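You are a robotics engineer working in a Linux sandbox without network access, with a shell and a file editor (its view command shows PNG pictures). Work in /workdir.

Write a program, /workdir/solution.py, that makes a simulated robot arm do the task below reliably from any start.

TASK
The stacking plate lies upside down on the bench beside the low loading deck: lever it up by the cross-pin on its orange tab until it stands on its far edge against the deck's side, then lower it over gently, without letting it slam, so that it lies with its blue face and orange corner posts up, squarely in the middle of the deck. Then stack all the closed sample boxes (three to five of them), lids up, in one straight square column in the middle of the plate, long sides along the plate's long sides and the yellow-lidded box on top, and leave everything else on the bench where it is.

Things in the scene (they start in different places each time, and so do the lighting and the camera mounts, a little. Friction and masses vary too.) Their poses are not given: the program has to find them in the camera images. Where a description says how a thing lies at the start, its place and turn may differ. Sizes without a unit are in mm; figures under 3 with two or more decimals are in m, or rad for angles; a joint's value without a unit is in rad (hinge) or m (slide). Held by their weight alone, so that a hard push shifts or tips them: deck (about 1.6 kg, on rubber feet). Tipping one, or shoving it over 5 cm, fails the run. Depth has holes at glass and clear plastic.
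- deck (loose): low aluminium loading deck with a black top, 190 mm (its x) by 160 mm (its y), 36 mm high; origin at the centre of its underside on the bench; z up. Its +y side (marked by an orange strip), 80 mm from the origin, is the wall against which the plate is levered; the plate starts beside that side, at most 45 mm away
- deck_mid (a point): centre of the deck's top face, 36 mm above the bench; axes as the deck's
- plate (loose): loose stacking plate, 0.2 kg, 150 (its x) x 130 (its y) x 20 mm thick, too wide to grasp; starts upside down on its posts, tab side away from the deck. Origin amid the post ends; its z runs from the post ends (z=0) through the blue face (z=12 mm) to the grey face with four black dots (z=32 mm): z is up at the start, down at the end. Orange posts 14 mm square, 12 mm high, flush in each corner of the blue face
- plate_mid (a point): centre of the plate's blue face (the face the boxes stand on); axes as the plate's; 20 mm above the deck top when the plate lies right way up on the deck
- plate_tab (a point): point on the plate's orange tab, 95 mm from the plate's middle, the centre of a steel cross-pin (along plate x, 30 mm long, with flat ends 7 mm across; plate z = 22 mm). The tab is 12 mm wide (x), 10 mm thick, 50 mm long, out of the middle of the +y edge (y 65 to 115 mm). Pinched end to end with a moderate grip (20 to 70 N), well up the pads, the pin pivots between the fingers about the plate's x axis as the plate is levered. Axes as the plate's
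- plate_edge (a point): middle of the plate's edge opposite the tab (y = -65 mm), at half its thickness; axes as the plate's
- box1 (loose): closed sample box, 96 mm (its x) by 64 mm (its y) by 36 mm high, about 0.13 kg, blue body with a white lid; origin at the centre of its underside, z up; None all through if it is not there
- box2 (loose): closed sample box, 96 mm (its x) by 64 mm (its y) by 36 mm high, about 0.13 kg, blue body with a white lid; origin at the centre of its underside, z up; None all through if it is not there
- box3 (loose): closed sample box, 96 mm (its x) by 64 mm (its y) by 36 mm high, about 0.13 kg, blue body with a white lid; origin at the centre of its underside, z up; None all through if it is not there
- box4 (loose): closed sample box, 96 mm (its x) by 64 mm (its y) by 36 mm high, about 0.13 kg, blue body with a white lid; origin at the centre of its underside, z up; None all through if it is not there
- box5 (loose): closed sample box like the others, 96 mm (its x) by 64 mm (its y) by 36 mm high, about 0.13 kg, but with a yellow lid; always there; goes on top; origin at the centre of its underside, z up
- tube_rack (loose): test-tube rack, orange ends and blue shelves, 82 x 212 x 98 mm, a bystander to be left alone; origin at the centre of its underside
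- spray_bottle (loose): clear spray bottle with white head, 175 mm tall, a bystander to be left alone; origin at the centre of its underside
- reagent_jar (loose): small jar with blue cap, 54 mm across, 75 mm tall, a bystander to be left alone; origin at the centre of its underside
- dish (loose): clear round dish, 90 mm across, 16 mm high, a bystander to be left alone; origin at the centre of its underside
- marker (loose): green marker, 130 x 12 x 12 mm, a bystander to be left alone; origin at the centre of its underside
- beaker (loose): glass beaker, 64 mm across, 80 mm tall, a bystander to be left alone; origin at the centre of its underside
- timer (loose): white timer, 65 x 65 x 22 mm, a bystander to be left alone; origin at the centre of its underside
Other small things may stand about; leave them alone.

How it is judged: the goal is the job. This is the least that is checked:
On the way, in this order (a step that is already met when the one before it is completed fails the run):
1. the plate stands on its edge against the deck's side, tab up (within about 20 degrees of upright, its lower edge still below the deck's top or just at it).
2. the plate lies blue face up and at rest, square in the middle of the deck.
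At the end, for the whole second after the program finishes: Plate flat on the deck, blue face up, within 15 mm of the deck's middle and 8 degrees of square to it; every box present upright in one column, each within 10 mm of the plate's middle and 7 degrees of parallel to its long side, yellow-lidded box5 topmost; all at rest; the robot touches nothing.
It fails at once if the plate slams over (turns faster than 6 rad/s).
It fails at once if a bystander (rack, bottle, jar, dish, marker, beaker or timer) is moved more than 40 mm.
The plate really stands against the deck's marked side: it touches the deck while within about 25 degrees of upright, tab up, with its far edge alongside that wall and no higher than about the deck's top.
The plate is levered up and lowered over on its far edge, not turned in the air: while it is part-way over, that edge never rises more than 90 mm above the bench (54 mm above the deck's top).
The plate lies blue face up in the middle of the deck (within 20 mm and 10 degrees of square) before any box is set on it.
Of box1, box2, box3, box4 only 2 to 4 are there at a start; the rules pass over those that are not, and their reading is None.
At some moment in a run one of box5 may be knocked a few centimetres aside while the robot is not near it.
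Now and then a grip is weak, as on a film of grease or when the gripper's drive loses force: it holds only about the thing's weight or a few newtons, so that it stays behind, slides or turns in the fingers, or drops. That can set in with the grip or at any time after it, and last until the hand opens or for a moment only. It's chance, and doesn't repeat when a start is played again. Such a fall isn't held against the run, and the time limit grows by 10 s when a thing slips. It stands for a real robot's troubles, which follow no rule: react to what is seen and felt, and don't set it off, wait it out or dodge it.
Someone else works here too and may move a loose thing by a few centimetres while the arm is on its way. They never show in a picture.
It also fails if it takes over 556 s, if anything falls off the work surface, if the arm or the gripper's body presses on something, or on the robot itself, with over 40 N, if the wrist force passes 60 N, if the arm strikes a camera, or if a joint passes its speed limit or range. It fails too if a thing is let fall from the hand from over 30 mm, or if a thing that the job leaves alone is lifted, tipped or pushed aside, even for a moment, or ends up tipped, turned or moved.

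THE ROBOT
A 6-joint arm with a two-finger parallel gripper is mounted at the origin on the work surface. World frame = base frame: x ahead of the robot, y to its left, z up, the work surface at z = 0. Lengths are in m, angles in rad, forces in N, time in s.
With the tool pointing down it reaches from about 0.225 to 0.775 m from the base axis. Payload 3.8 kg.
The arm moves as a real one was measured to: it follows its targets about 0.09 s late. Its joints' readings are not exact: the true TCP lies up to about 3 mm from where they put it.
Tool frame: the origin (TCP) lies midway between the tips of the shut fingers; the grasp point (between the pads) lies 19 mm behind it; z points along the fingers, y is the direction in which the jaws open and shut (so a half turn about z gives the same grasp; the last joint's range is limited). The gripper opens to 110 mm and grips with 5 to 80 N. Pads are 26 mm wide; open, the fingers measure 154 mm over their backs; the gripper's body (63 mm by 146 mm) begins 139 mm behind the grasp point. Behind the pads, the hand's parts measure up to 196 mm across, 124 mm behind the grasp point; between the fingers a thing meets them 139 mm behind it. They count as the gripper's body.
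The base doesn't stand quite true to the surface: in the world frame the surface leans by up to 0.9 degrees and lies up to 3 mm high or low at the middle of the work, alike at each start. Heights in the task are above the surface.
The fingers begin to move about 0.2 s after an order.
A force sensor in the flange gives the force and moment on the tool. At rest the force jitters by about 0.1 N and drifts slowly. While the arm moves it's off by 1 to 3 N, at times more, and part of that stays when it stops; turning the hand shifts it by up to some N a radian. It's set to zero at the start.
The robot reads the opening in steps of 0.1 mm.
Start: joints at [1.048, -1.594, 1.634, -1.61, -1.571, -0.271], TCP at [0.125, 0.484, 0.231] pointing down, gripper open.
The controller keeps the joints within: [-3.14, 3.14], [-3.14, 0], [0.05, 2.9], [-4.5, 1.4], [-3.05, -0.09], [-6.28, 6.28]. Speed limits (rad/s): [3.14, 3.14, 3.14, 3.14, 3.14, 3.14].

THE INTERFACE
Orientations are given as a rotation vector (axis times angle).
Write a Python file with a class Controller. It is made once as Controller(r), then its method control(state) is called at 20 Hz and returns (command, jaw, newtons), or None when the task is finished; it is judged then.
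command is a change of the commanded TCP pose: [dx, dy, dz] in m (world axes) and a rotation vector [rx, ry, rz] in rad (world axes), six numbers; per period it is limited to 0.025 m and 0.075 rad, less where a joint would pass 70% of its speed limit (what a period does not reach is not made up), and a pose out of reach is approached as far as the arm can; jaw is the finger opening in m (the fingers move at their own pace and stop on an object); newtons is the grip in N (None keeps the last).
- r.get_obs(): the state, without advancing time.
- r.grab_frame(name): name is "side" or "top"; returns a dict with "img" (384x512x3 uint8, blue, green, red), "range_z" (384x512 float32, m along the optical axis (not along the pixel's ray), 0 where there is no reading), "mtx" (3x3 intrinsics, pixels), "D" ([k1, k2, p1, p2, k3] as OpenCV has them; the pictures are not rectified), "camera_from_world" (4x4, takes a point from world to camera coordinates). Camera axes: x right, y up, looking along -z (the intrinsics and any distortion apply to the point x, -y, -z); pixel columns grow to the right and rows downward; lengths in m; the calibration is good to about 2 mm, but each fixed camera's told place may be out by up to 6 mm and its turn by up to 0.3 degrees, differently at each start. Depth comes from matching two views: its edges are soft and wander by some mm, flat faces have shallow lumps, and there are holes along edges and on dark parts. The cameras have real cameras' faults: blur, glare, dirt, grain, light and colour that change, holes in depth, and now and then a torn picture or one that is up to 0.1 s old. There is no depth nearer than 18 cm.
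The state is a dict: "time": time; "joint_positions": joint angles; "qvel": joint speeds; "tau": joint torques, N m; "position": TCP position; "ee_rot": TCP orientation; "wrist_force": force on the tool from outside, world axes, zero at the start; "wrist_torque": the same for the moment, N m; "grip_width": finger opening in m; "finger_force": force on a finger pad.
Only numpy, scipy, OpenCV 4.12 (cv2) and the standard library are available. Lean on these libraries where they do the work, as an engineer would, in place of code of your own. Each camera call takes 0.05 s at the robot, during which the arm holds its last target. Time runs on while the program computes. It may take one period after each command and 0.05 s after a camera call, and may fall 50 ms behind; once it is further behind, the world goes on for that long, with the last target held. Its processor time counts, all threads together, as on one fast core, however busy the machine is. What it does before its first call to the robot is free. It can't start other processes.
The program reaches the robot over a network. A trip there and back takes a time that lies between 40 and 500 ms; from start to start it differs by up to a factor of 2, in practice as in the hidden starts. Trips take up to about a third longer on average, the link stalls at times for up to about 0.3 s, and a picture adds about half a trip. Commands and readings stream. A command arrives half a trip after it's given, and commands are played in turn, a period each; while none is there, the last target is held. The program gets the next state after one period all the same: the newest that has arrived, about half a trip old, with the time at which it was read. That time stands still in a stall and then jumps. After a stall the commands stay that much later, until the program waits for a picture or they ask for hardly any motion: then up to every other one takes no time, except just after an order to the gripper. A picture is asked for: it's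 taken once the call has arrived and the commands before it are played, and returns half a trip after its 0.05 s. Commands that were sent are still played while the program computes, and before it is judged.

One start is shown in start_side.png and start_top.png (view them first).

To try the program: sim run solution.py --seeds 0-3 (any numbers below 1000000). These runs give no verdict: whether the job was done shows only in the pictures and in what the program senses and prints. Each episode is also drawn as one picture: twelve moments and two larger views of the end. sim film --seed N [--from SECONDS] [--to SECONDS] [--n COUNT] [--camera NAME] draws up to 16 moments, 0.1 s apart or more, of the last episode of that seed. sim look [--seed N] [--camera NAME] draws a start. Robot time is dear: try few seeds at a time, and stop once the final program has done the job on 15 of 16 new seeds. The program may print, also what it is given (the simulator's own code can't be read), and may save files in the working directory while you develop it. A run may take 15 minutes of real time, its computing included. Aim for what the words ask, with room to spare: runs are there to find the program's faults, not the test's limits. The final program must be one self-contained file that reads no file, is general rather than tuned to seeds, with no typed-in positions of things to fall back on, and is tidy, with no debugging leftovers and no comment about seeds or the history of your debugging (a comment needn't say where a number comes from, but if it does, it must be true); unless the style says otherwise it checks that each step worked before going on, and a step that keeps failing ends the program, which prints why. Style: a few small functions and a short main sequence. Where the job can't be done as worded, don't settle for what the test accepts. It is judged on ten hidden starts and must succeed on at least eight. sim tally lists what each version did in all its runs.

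View /workdir/start_side.png

View /workdir/start_top.png

```bash
cd /workdir; ls -la; sim --help; sim run --help; nproc; python3 -V; python3 -c "import matplotlib"
```

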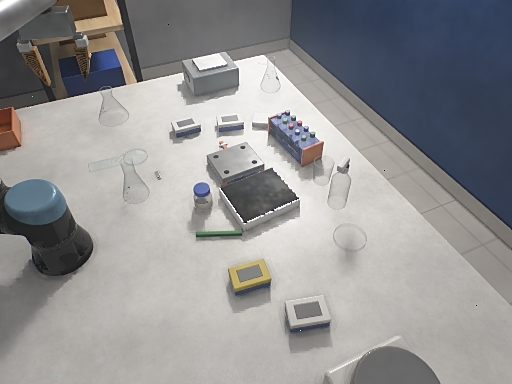

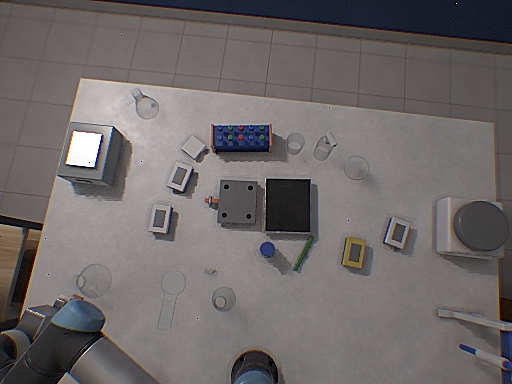

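```text
total 508
drwxr-xr-x  3 agent agent   4096 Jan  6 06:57 .
drwxr-xr-x 23 root  root    4096 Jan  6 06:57 ..
drwxr-xr-x  2 agent agent   4096 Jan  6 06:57 pics
-rw-r--r--  1 agent agent 222924 Jan  1  1970 start_side.png
-rw-r--r--  1 agent agent 278685 Jan  1  1970 start_top.png
usage: sim [-h] {run,look,film,tally} ...

positional arguments:
  {run,look,film,tally}

options:
  -h, --help            show this help message and exit
usage: sim run [-h] [--seeds SEEDS] [--film] program

positional arguments:
  program

options:
  -h, --help     show this help message and exit
  --seeds SEEDS
  --film
4
Python 3.13.15
Traceback (most recent call last):
  File "<string>", line 1, in <module>
    import matplotlib
ModuleNotFoundError: No module named 'matplotlib'
```

```bash
cd /workdir; sim look --help; sim film --help; mkdir -p data; cat > grab.py <<'E'
import pickle, time, numpy as np, os
class Controller:
    def __init__(s, r):
        s.r=r
        o=r.get_obs(); print(o)
        fr={'side':[], 'top':[]}
        for i in range(6):
            for c in fr:
                fr[c].append(r.grab_frame(c))
        print(r.get_obs()['time'])
        n=len([f for f in os.listdir('/workdir/data') if f.startswith('start')])
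        pickle.dump(fr,open(f'/workdir/data/start{n}.pkl','wb'))
        for c in fr:
            print(c,{k:v for k,v in fr[c][0].items() if k not in('img','range_z')})
    def control(s,st): return None
E
time sim run grab.py --seeds 0; ls data pics
```

```text
usage: sim look [-h] [--seed SEED] [--camera CAMERA]

options:
  -h, --help       show this help message and exit
  --seed SEED
  --camera CAMERA
usage: sim film [-h] [--seed SEED] [--from START] [--to STOP] [--n N]
                [--camera CAMERA]

options:
  -h, --help       show this help message and exit
  --seed SEED
  --from START
  --to STOP
  --n N
  --camera CAMERA
seed 0: ran (9.35 s)
  peaks (forces smoothed over 0.04 s; joint_speed as a share of its limit): {'wrist_N': 0.03, 'joint_speed': 0.0}
  printed:
    {'time': 0.0, 'joint_positions': array([ 1.047696, -1.594296,  1.633812, -1.610304, -1.5708  , -0.271308]), 'qvel': array([ 1.28915332e-03, -1.60368039e-04, -1.30805277e-03, -9.10880579e-04,
           -9.64652142e-04, -3.10263595e-05]), 'tau': array([-5.21347165e-02, -2.36072929e+01, -2.45703898e+01, -2.82018500e+00,
           -1.66851890e-02,  1.99170025e-03]), 'position': array([0.12456468, 0.48423003, 0.23109558]), 'ee_rot': array([ 1.92492334e+00, -2.48278772e+00,  1.02914191e-05]), 'wrist_force': array([0., 0., 0.]), 'wrist_torque': array([-2.92566605e-05, -4.11650560e-04,  2.49011705e-04]), 'finger_force': 0.0, 'grip_width': 0.11055000000000001}
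    7.8
    side {'mtx': array([[392.672,   0.   , 253.036],
           [  0.   , 392.672, 173.66 ],
           [  0.   ,   0.   ,   1.   ]]), 'D': array([0., 0., 0., 0., 0.]), 'camera_from_world': array([[ 0.91268766, -0.40865495,  0.00153698, -0.52870031],
           [ 0.27429421,  0.61538642,  0.73896024, -0.20667704],
           [-0.3029256 , -0.67401831,  0.67374728, -1.03173864],
           [ 0.        ,  0.        ,  0.        ,  1.        ]])}
    top {'mtx': array([[345.12      ,   0.        , 263.21733333],
           [  0.        , 344.74666667, 191.98      ],
           [  0.        ,   0.        ,   1.        ]]), 'D': array([-5.457e-02,  6.415e-02,  2.800e-04, -1.000e-05, -2.073e-02]), 'camera_from_world': array([[-0.02590658, -0.99963858, -0.00718062,  0.02629842],
           [ 0.97909053, -0.02682255,  0.20164894, -0.58185631],
           [-0.20176866, -0.00180644,  0.97943154, -1.07727294],
           [ 0.        ,  0.        ,  0.        ,  1.        ]])}
1 run
data:
start0.pkl

pics:

real	0m10.203s
user	0m0.029s
sys	0m0.002s
```

```bash
cd /workdir; sed -i 's/range(6)/range(4)/; s/; print(o)//; /for c in fr:$/{N;/print(c/d}' grab.py; cat grab.py; for s in 1 2 3 4 5 6 7; do sim run grab.py --seeds $s | tail -2|head -1; done; ls data pics
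cat > v.py <<'E'
import pickle,cv2,numpy as np
ims=[]
for n in range(8):
    fr=pickle.load(open(f'data/start{n}.pkl','rb'))
    ims.append(np.hstack([fr['top'][0]['img'],fr['side'][0]['img']]))
cv2.imwrite('pics/a.png',np.vstack([np.hstack(ims[i:i+2]) for i in range(0,8,2)]))
E
python3 v.py
```

View /workdir/pics/a.png

```text
import pickle, time, numpy as np, os
class Controller:
    def __init__(s, r):
        s.r=r
        o=r.get_obs()
        fr={'side':[], 'top':[]}
        for i in range(4):
            for c in fr:
                fr[c].append(r.grab_frame(c))
        print(r.get_obs()['time'])
        n=len([f for f in os.listdir('/workdir/data') if f.startswith('start')])
        pickle.dump(fr,open(f'/workdir/data/start{n}.pkl','wb'))
    def control(s,st): return None
    6.3583
    6.5667
    4.85
    6.35
    6.625
    6.4833
    6.8167
data:
start0.pkl
start1.pkl
start2.pkl
start3.pkl
start4.pkl
start5.pkl
start6.pkl
start7.pkl

pics:
```

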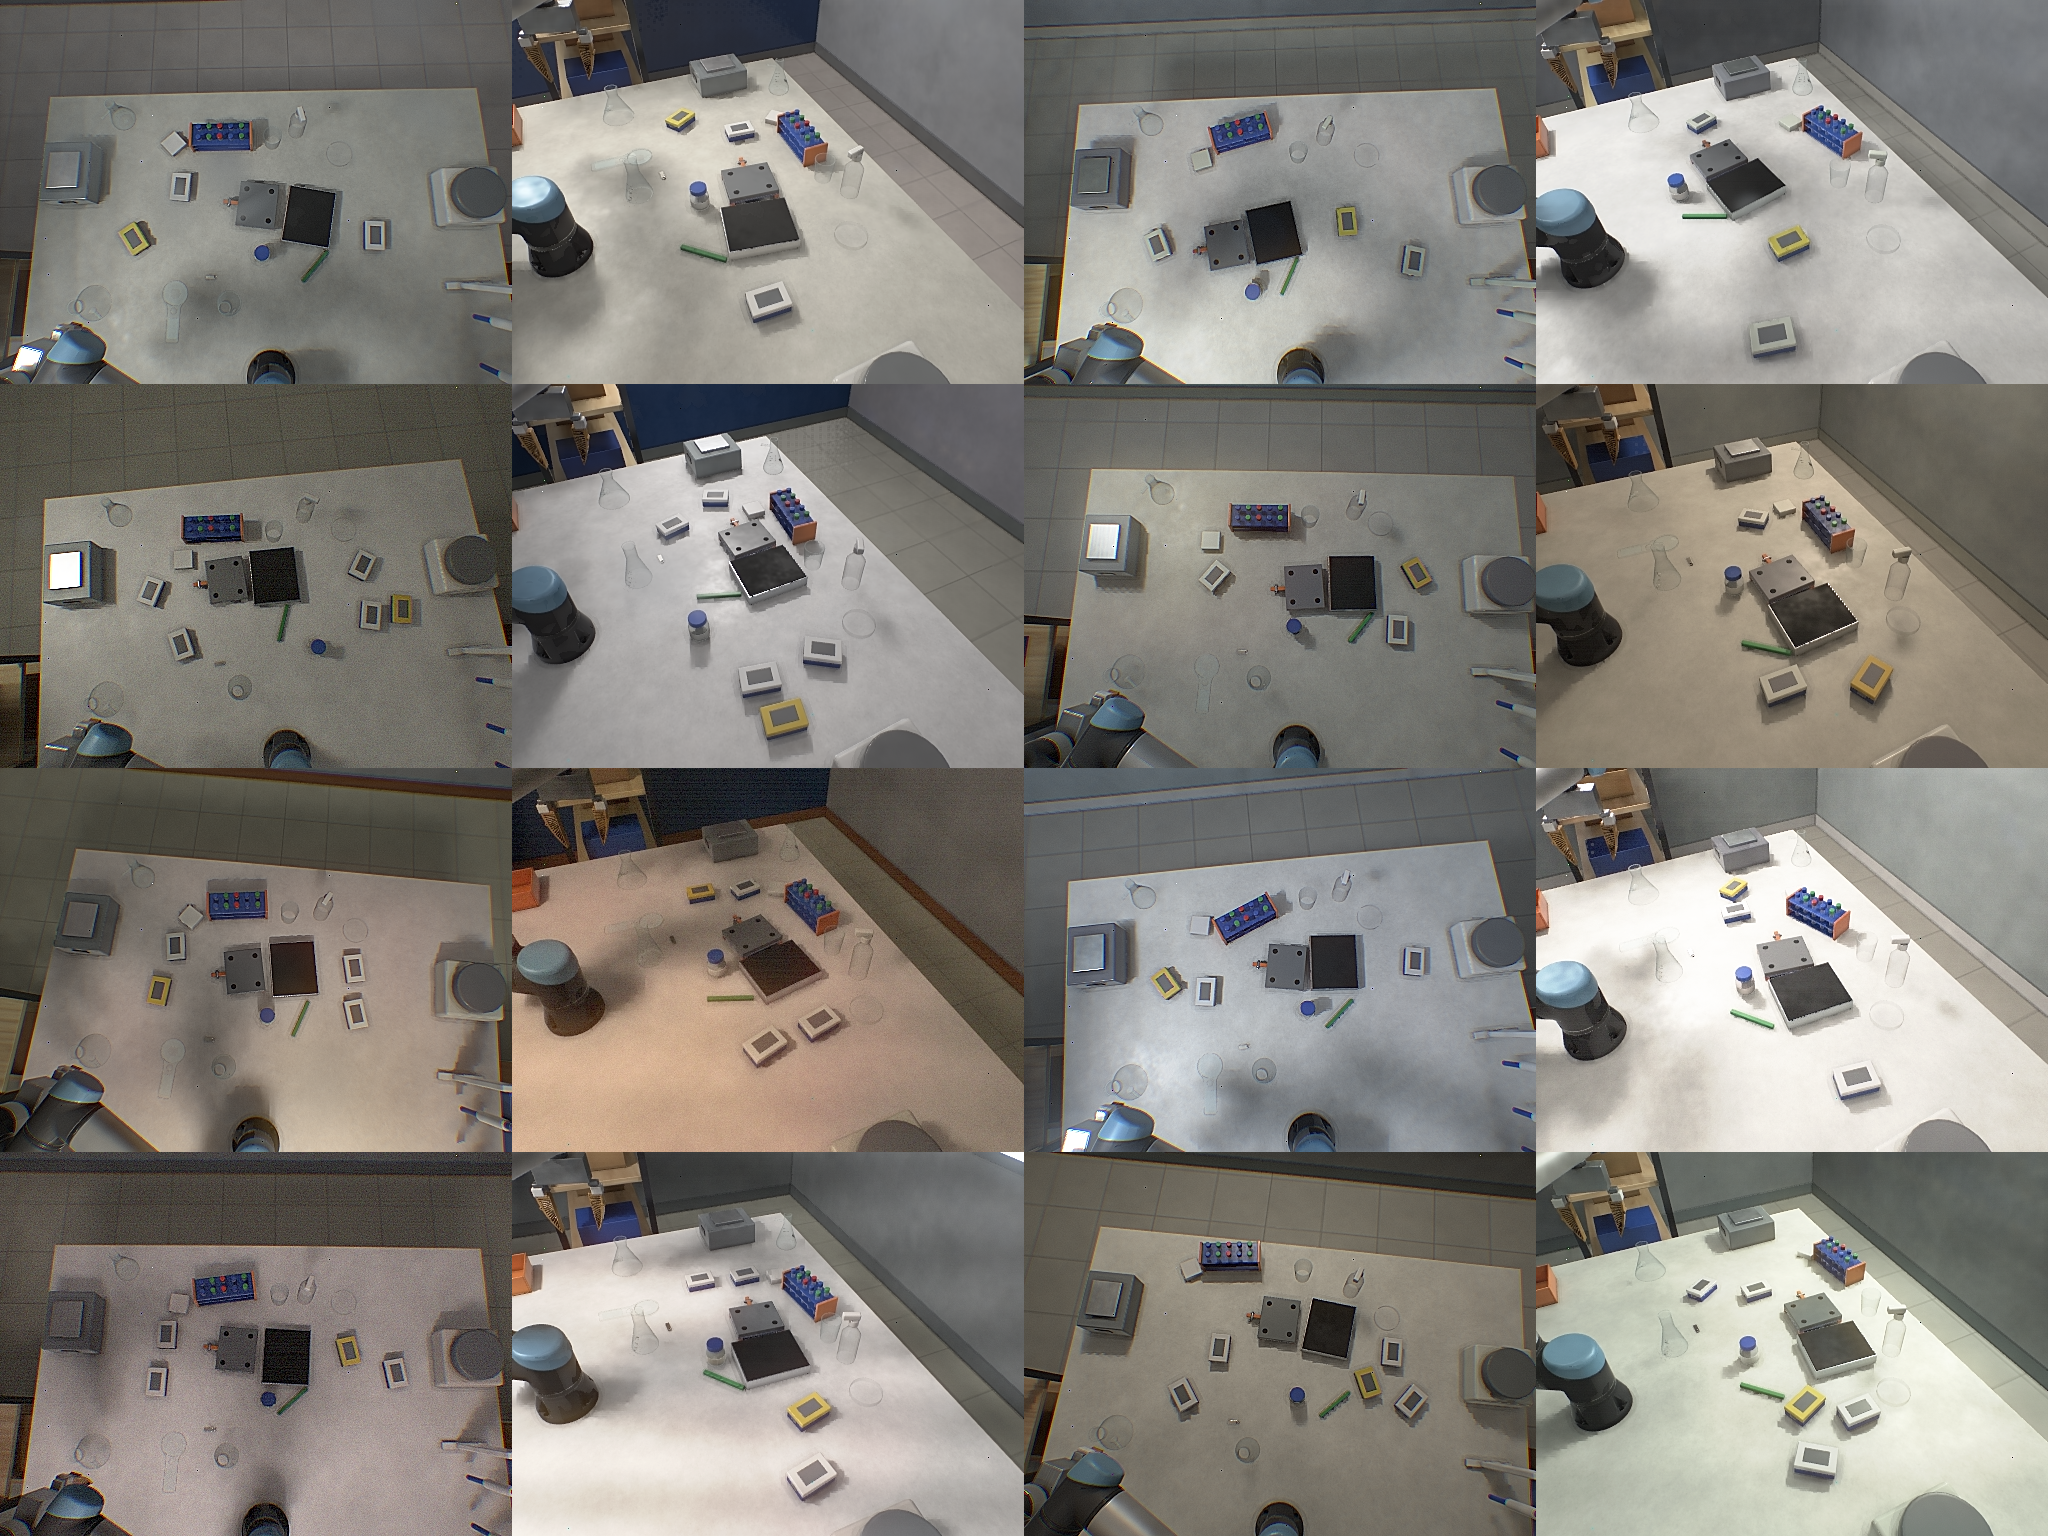

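```bash
cd /workdir; cat > lib.py <<'E'
import pickle,cv2,numpy as np
def load(n): return pickle.load(open(f'data/start{n}.pkl','rb'))
def project(f,P):
    T=f['camera_from_world']; c=(P.reshape(-1,3)@T[:3,:3].T+T[:3,3])*[1,-1,-1]
    x,y=c[:,0]/c[:,2],c[:,1]/c[:,2]; k1,k2,p1,p2,k3=f['D']; r=x*x+y*y
    g=1+k1*r+k2*r*r+k3*r**3
    xd=x*g+2*p1*x*y+p2*(r+2*x*x); yd=y*g+p1*(r+2*y*y)+2*p2*x*y
    K=f['mtx']; return np.stack([K[0,0]*xd+K[0,2],K[1,1]*yd+K[1,2]],-1).reshape(P.shape[:-1]+(2,))
def cloud(f,d=None):
    d=f['range_z'] if d is None else d
    u,v=np.meshgrid(np.arange(512.),np.arange(384.))
    n=cv2.undistortPoints(np.stack([u,v],-1).reshape(-1,1,2),f['mtx'],f['D']).reshape(384,512,2)
    c=np.dstack([n[...,0]*d,-n[...,1]*d,-d]); T=np.linalg.inv(f['camera_from_world'])
    P=c@T[:3,:3].T+T[:3,3]; P[d==0]=np.nan; return P
def ortho(f,img,z,res=.001,x=(.25,.85),y=(-.55,.55)):
    X,Y=np.meshgrid(np.arange(x[1],x[0],-res),np.arange(y[1],y[0],-res),indexing='ij')
    uv=project(f,np.dstack([X,Y,X*0+z])).astype(np.float32)
    return cv2.remap(img,uv,None,cv2.INTER_CUBIC if img.dtype==np.uint8 else cv2.INTER_NEAREST)
E
cat > v.py <<'E'
from lib import *
import sys
fr=load(int(sys.argv[1])); rows=[]
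for c in fr:
    f=fr[c][0]; img=np.mean([g['img'] for g in fr[c]],0).astype(np.uint8)
    P=cloud(f); h=P[...,2].astype(np.float32)
    H=ortho(f,h,.034); Hc=cv2.applyColorMap(np.clip(np.nan_to_num((H+.015)/.07*255),0,255).astype(np.uint8),cv2.COLORMAP_JET); Hc[np.isnan(H)]=0
    rows.append(np.hstack([ortho(f,img,.034),Hc]))
    print(np.linalg.inv(f['camera_from_world'])[:3,3])
cv2.imwrite('pics/a%s.png'%sys.argv[1],np.vstack(rows))
E
python3 v.py 0; python3 v.py 4
```

View /workdir/pics/a0.png

View /workdir/pics/a4.png

```text
[ 0.22668852 -0.78428049  0.84866982]
[0.35301138 0.00873602 1.17263464]
[ 0.24195861 -0.79723966  0.87752937]
[0.33662082 0.00608302 1.19710978]
```

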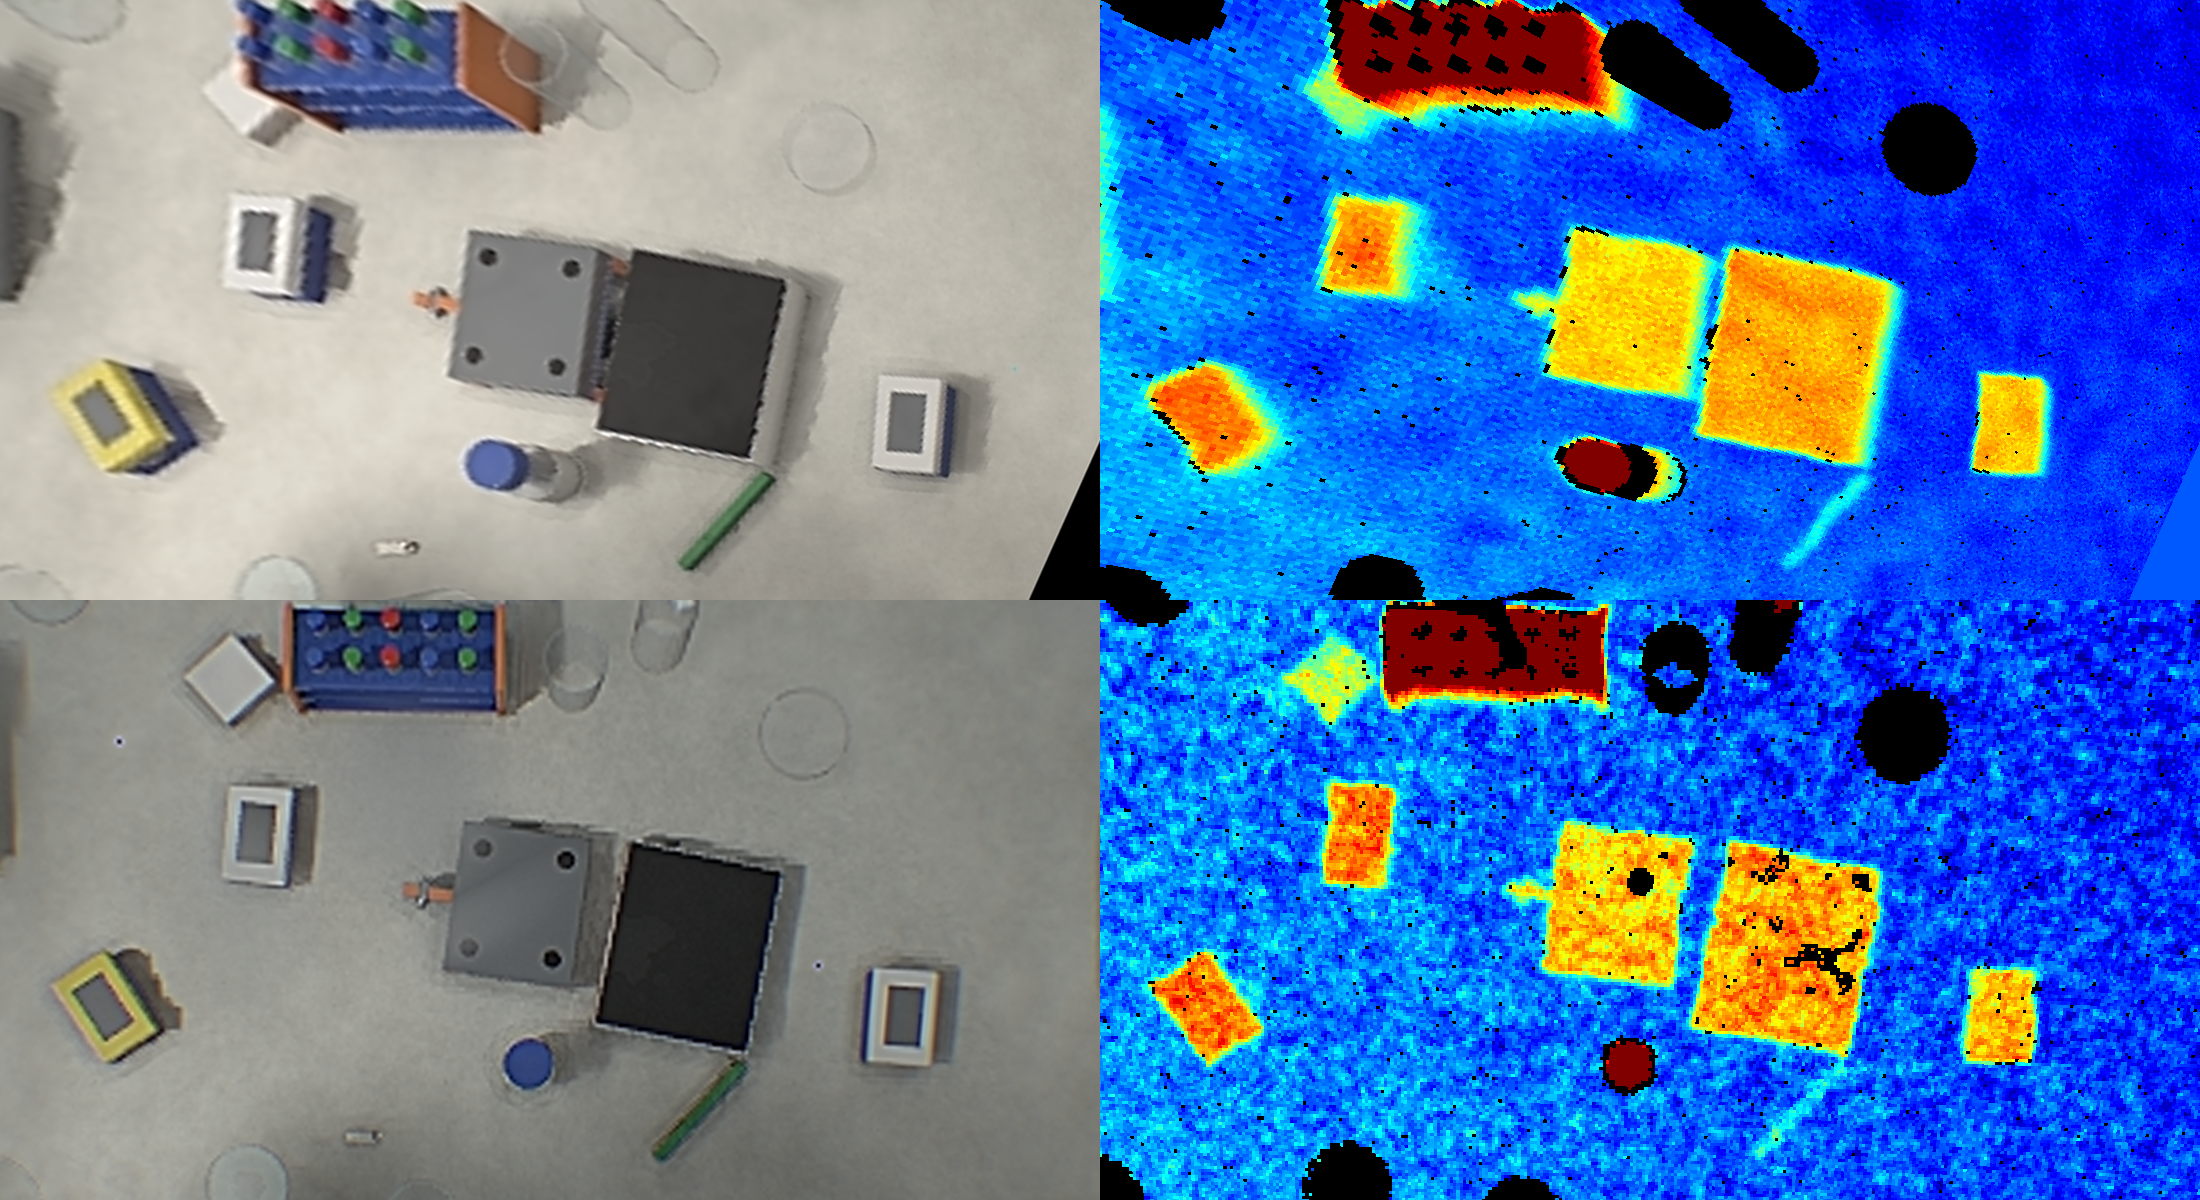

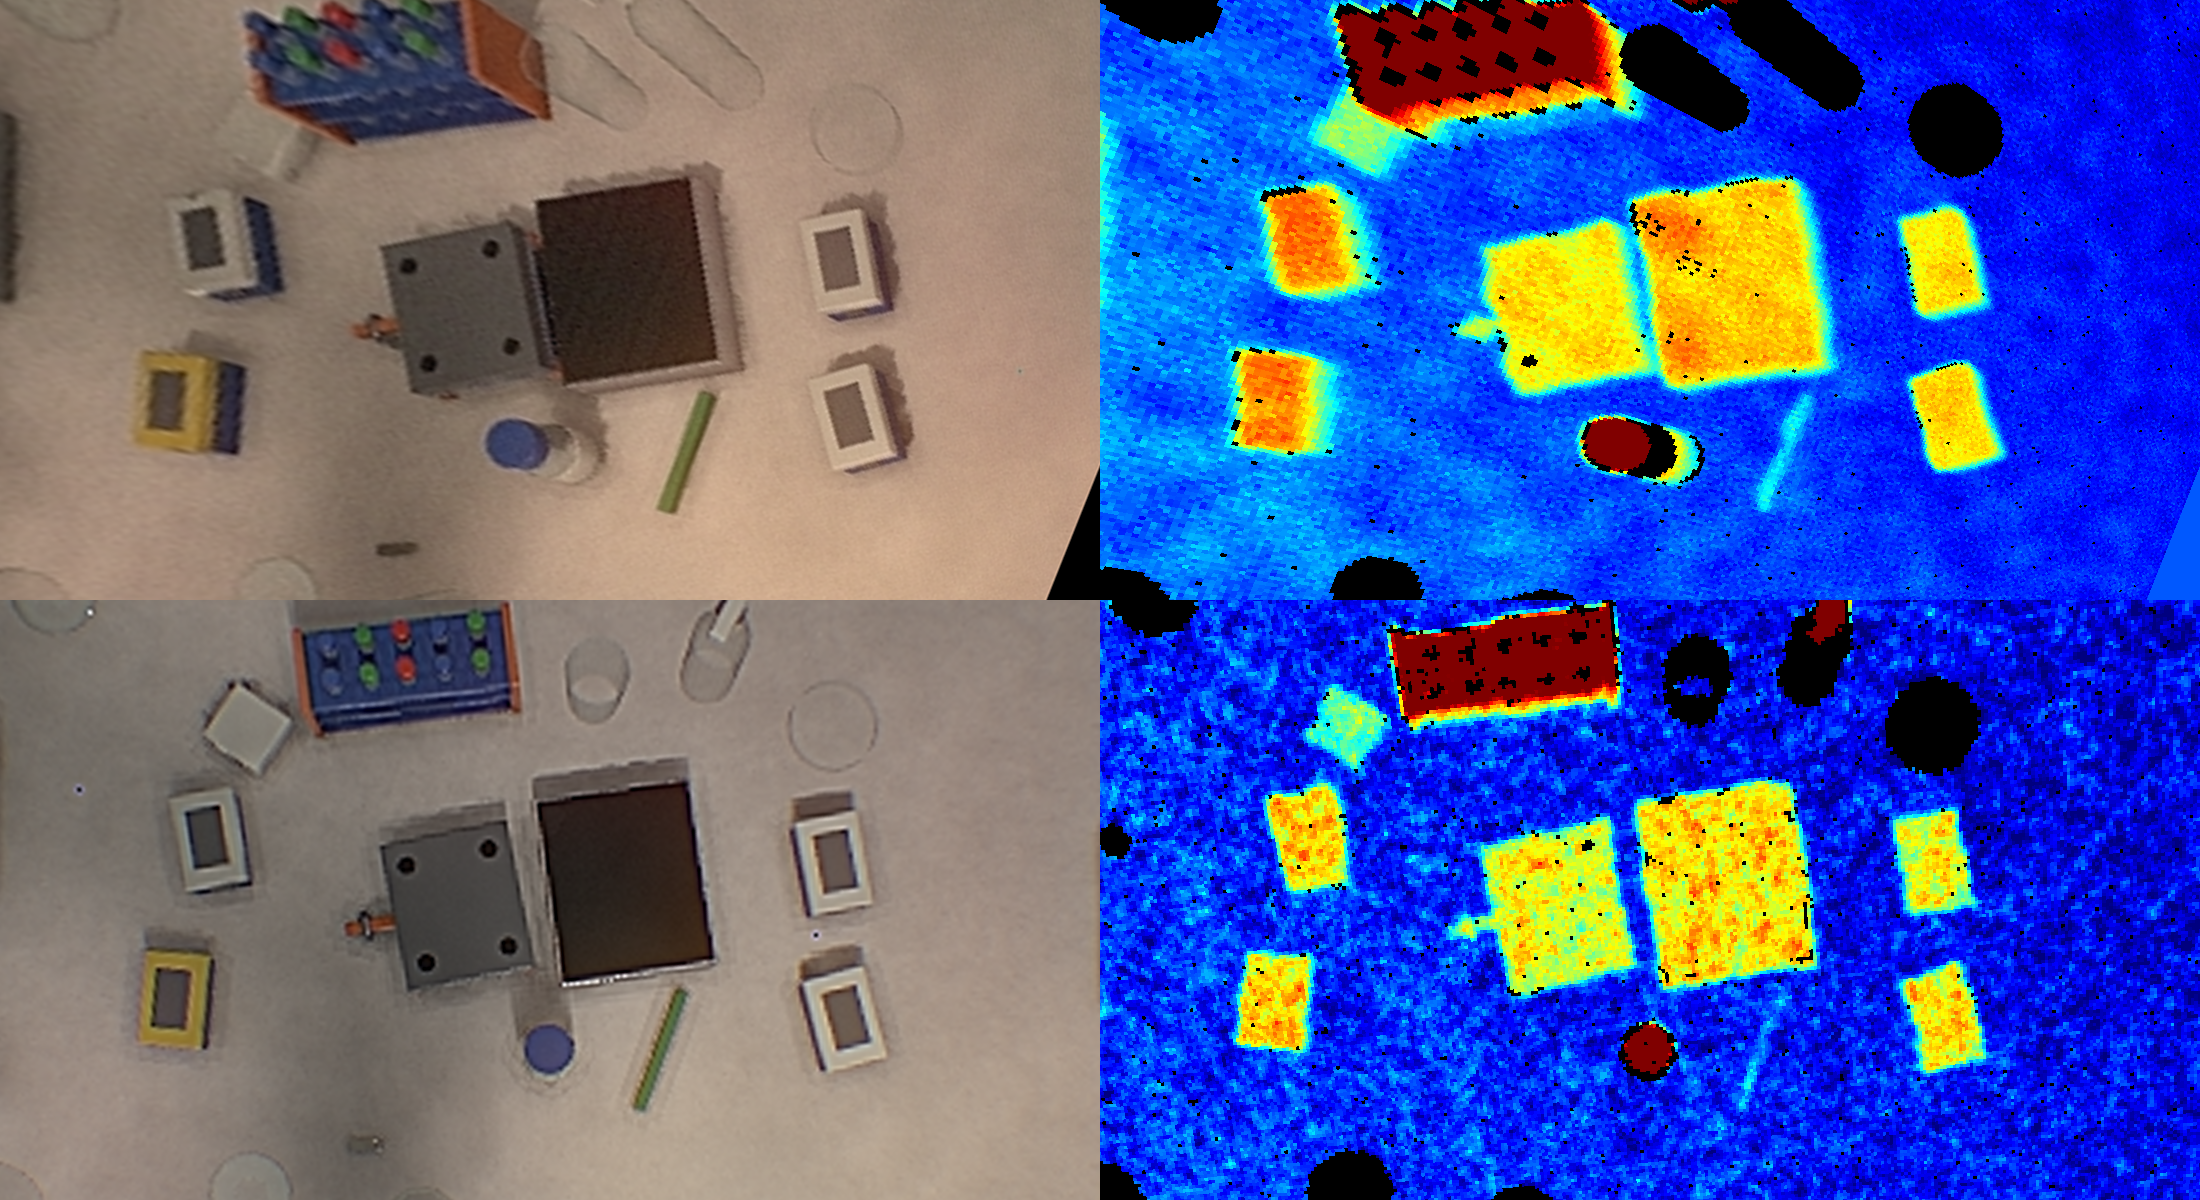

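```bash
cd /workdir; cat > exp1.py <<'E'
import pickle, numpy as np
from scipy.spatial.transform import Rotation as R
def tool(jaw,tilt=0):
    return R.from_euler('z',jaw)*R.from_euler('y',tilt)*R.from_euler('x',np.pi)*R.from_euler('z',np.pi/2)*R.from_euler('z',0)
def pose(yaw,tilt=0):
    y=np.array([np.cos(yaw),np.sin(yaw),0]); z=np.array([0,0,-1.]); 
    return R.from_rotvec(y*tilt)*R.from_matrix(np.column_stack([np.cross(y,z),y,z]))
class Controller:
    def __init__(s, r):
        s.r=r; s.st=r.get_obs(); s.p=s.st['position'].copy(); s.R=R.from_rotvec(s.st['ee_rot']); s.jaw=.11; s.g=s.main(); s.log=[]; s.fr={}
    def control(s,st):
        s.st=st
        try: p,Rr=next(s.g)
        except StopIteration:
            pickle.dump((s.log,s.fr),open('/workdir/data/exp1.pkl','wb')); return None
        c=np.r_[p-s.p,(Rr*s.R.inv()).as_rotvec()]; s.p,s.R=np.array(p),Rr
        s.log.append(np.r_[st['time'],s.p,st['position'],st['wrist_force'],st['grip_width'],st['finger_force']])
        return c,s.jaw,30
    def wait(s,t):
        for i in range(int(t*20)): yield s.p,s.R
    def move(s,p,Rr=None,v=.25):
        p0,R0=s.p,s.R; Rr=Rr or R0; w=(Rr*R0.inv()).as_rotvec(); p=np.array(p)
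        n=int(max(np.linalg.norm(p-p0)/v,np.linalg.norm(w)/.8,.3)*1.57*20)
        for i in range(1,n+1):
            a=.5-.5*np.cos(np.pi*i/n); yield p0+(p-p0)*a,R.from_rotvec(w*a)*R0
    def snap(s,n):
        yield from s.wait(1)
        s.fr[n]=({c:s.r.grab_frame(c) for c in('top','side')},s.r.get_obs()); print(n,s.p-s.st['position'],s.st['wrist_force'])
    def touch(s,x,y):
        yield from s.move([x,y,.2],pose(np.pi)); yield from s.move([x,y,.012]); yield from s.wait(1)
        f0=s.st['wrist_force'][2]
        while s.st['wrist_force'][2]-f0<4 and s.p[2]>-.012: yield s.p-[0,0,.0001],s.R
        print('touch',s.st['time'],s.st['position'],s.p); yield from s.wait(1); print(s.st['position'],s.st['wrist_force'])
        yield from s.move([x,y,.2])
    def main(s):
        s.jaw=0
        yield from s.move([.45,.25,.25],pose(np.pi))
        yield from s.move([.5,-.137,.2]); yield from s.snap('v')
        yield from s.move([.5,-.137,.12],pose(np.pi,.7)); yield from s.snap('t')
        s.jaw=.05; yield from s.snap('to'); s.jaw=0
        yield from s.move([.5,-.137,.15],pose(np.pi,-.7)); yield from s.snap('t2')
        yield from s.move([.5,-.137,.2],pose(np.pi))
        yield from s.move([.3,-.45,.4],pose(np.pi)); s.jaw=.06; yield from s.snap('c')
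        yield from s.move([.3,-.45,.4],pose(np.pi/2)); yield from s.snap('c2'); s.jaw=0
        yield from s.touch(.35,-.35); yield from s.touch(.63,-.38); yield from s.touch(.45,.25)
E
sim run exp1.py --seeds 0
cat > v.py <<'E'
from lib import *
log,fr=pickle.load(open('data/exp1.pkl','rb'))
rows=[]
for c in('top','side'):
    r=[]
    for n,(f,o) in fr.items():
        u,v=project(f[c],o['position']); h=45 if n[0]!='c' else 90
        im=cv2.getRectSubPix(f[c]['img'],(2*h+1,2*h+1),(u,v-h/3)); im=cv2.resize(im,(455,455),interpolation=cv2.INTER_CUBIC); cv2.circle(im,(227,227+76),2,(0,255,0),-1); r.append(im)
    rows+= [np.hstack(r[:3]),np.hstack(r[3:])]
cv2.imwrite('pics/a.png',np.vstack(rows))
E
python3 v.py
```

View /workdir/pics/a.png

```text
seed 0: ran (77.39 s)
  peaks (forces smoothed over 0.04 s; joint_speed as a share of its limit): {'wrist_N': 15.7, 'joint_speed': 0.26}; upsets: ['box5 knocked at 48.3 s']
  printed:
    v [-1.03139244e-06  3.43032640e-06 -7.59591242e-06] [-2.06110124  0.5204153  -0.38017057]
    t [ 2.11272726e-06  2.30805700e-06 -9.77721647e-06] [-2.37457707 -2.25046699 -4.73012617]
    to [-4.48558285e-07 -5.87510023e-07 -4.98590840e-06] [-2.41977921 -2.38514651 -4.66748356]
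    t2 [ 7.80517778e-07 -1.84716487e-06 -5.46607343e-06] [-2.08748541 -0.76524082  5.06881084]
    c [ 6.72841007e-06  4.41007747e-06 -2.61685834e-06] [-1.66203696  0.58163519 -0.1681452 ]
    c2 [ 3.48919758e-06  1.27261091e-06 -6.58601512e-06] [ 6.25654661 -6.68543676  0.03401615]
    touch 43.3 [ 0.35005253 -0.35009292 -0.00319875] [ 0.35   -0.35   -0.0044]
    [ 0.35016355 -0.35027087 -0.00375902] [-5.17885967  4.84119421 14.69290325]
    touch 58.0583 [ 0.6301009  -0.38007293 -0.00383363] [ 0.63   -0.38   -0.0052]
    [ 0.63022353 -0.38016884 -0.00419934] [-5.52404133  3.41278865 10.80959716]
    touch 73.4 [ 0.45011455  0.25004317 -0.00045722] [ 0.45    0.25   -0.0017]
    [ 0.450311    0.25010554 -0.00099823] [-7.49888467 -1.56307729 15.09243366]
seed 0 drawn, picture: /workdir/pics/film_9_0.png
1 run
```

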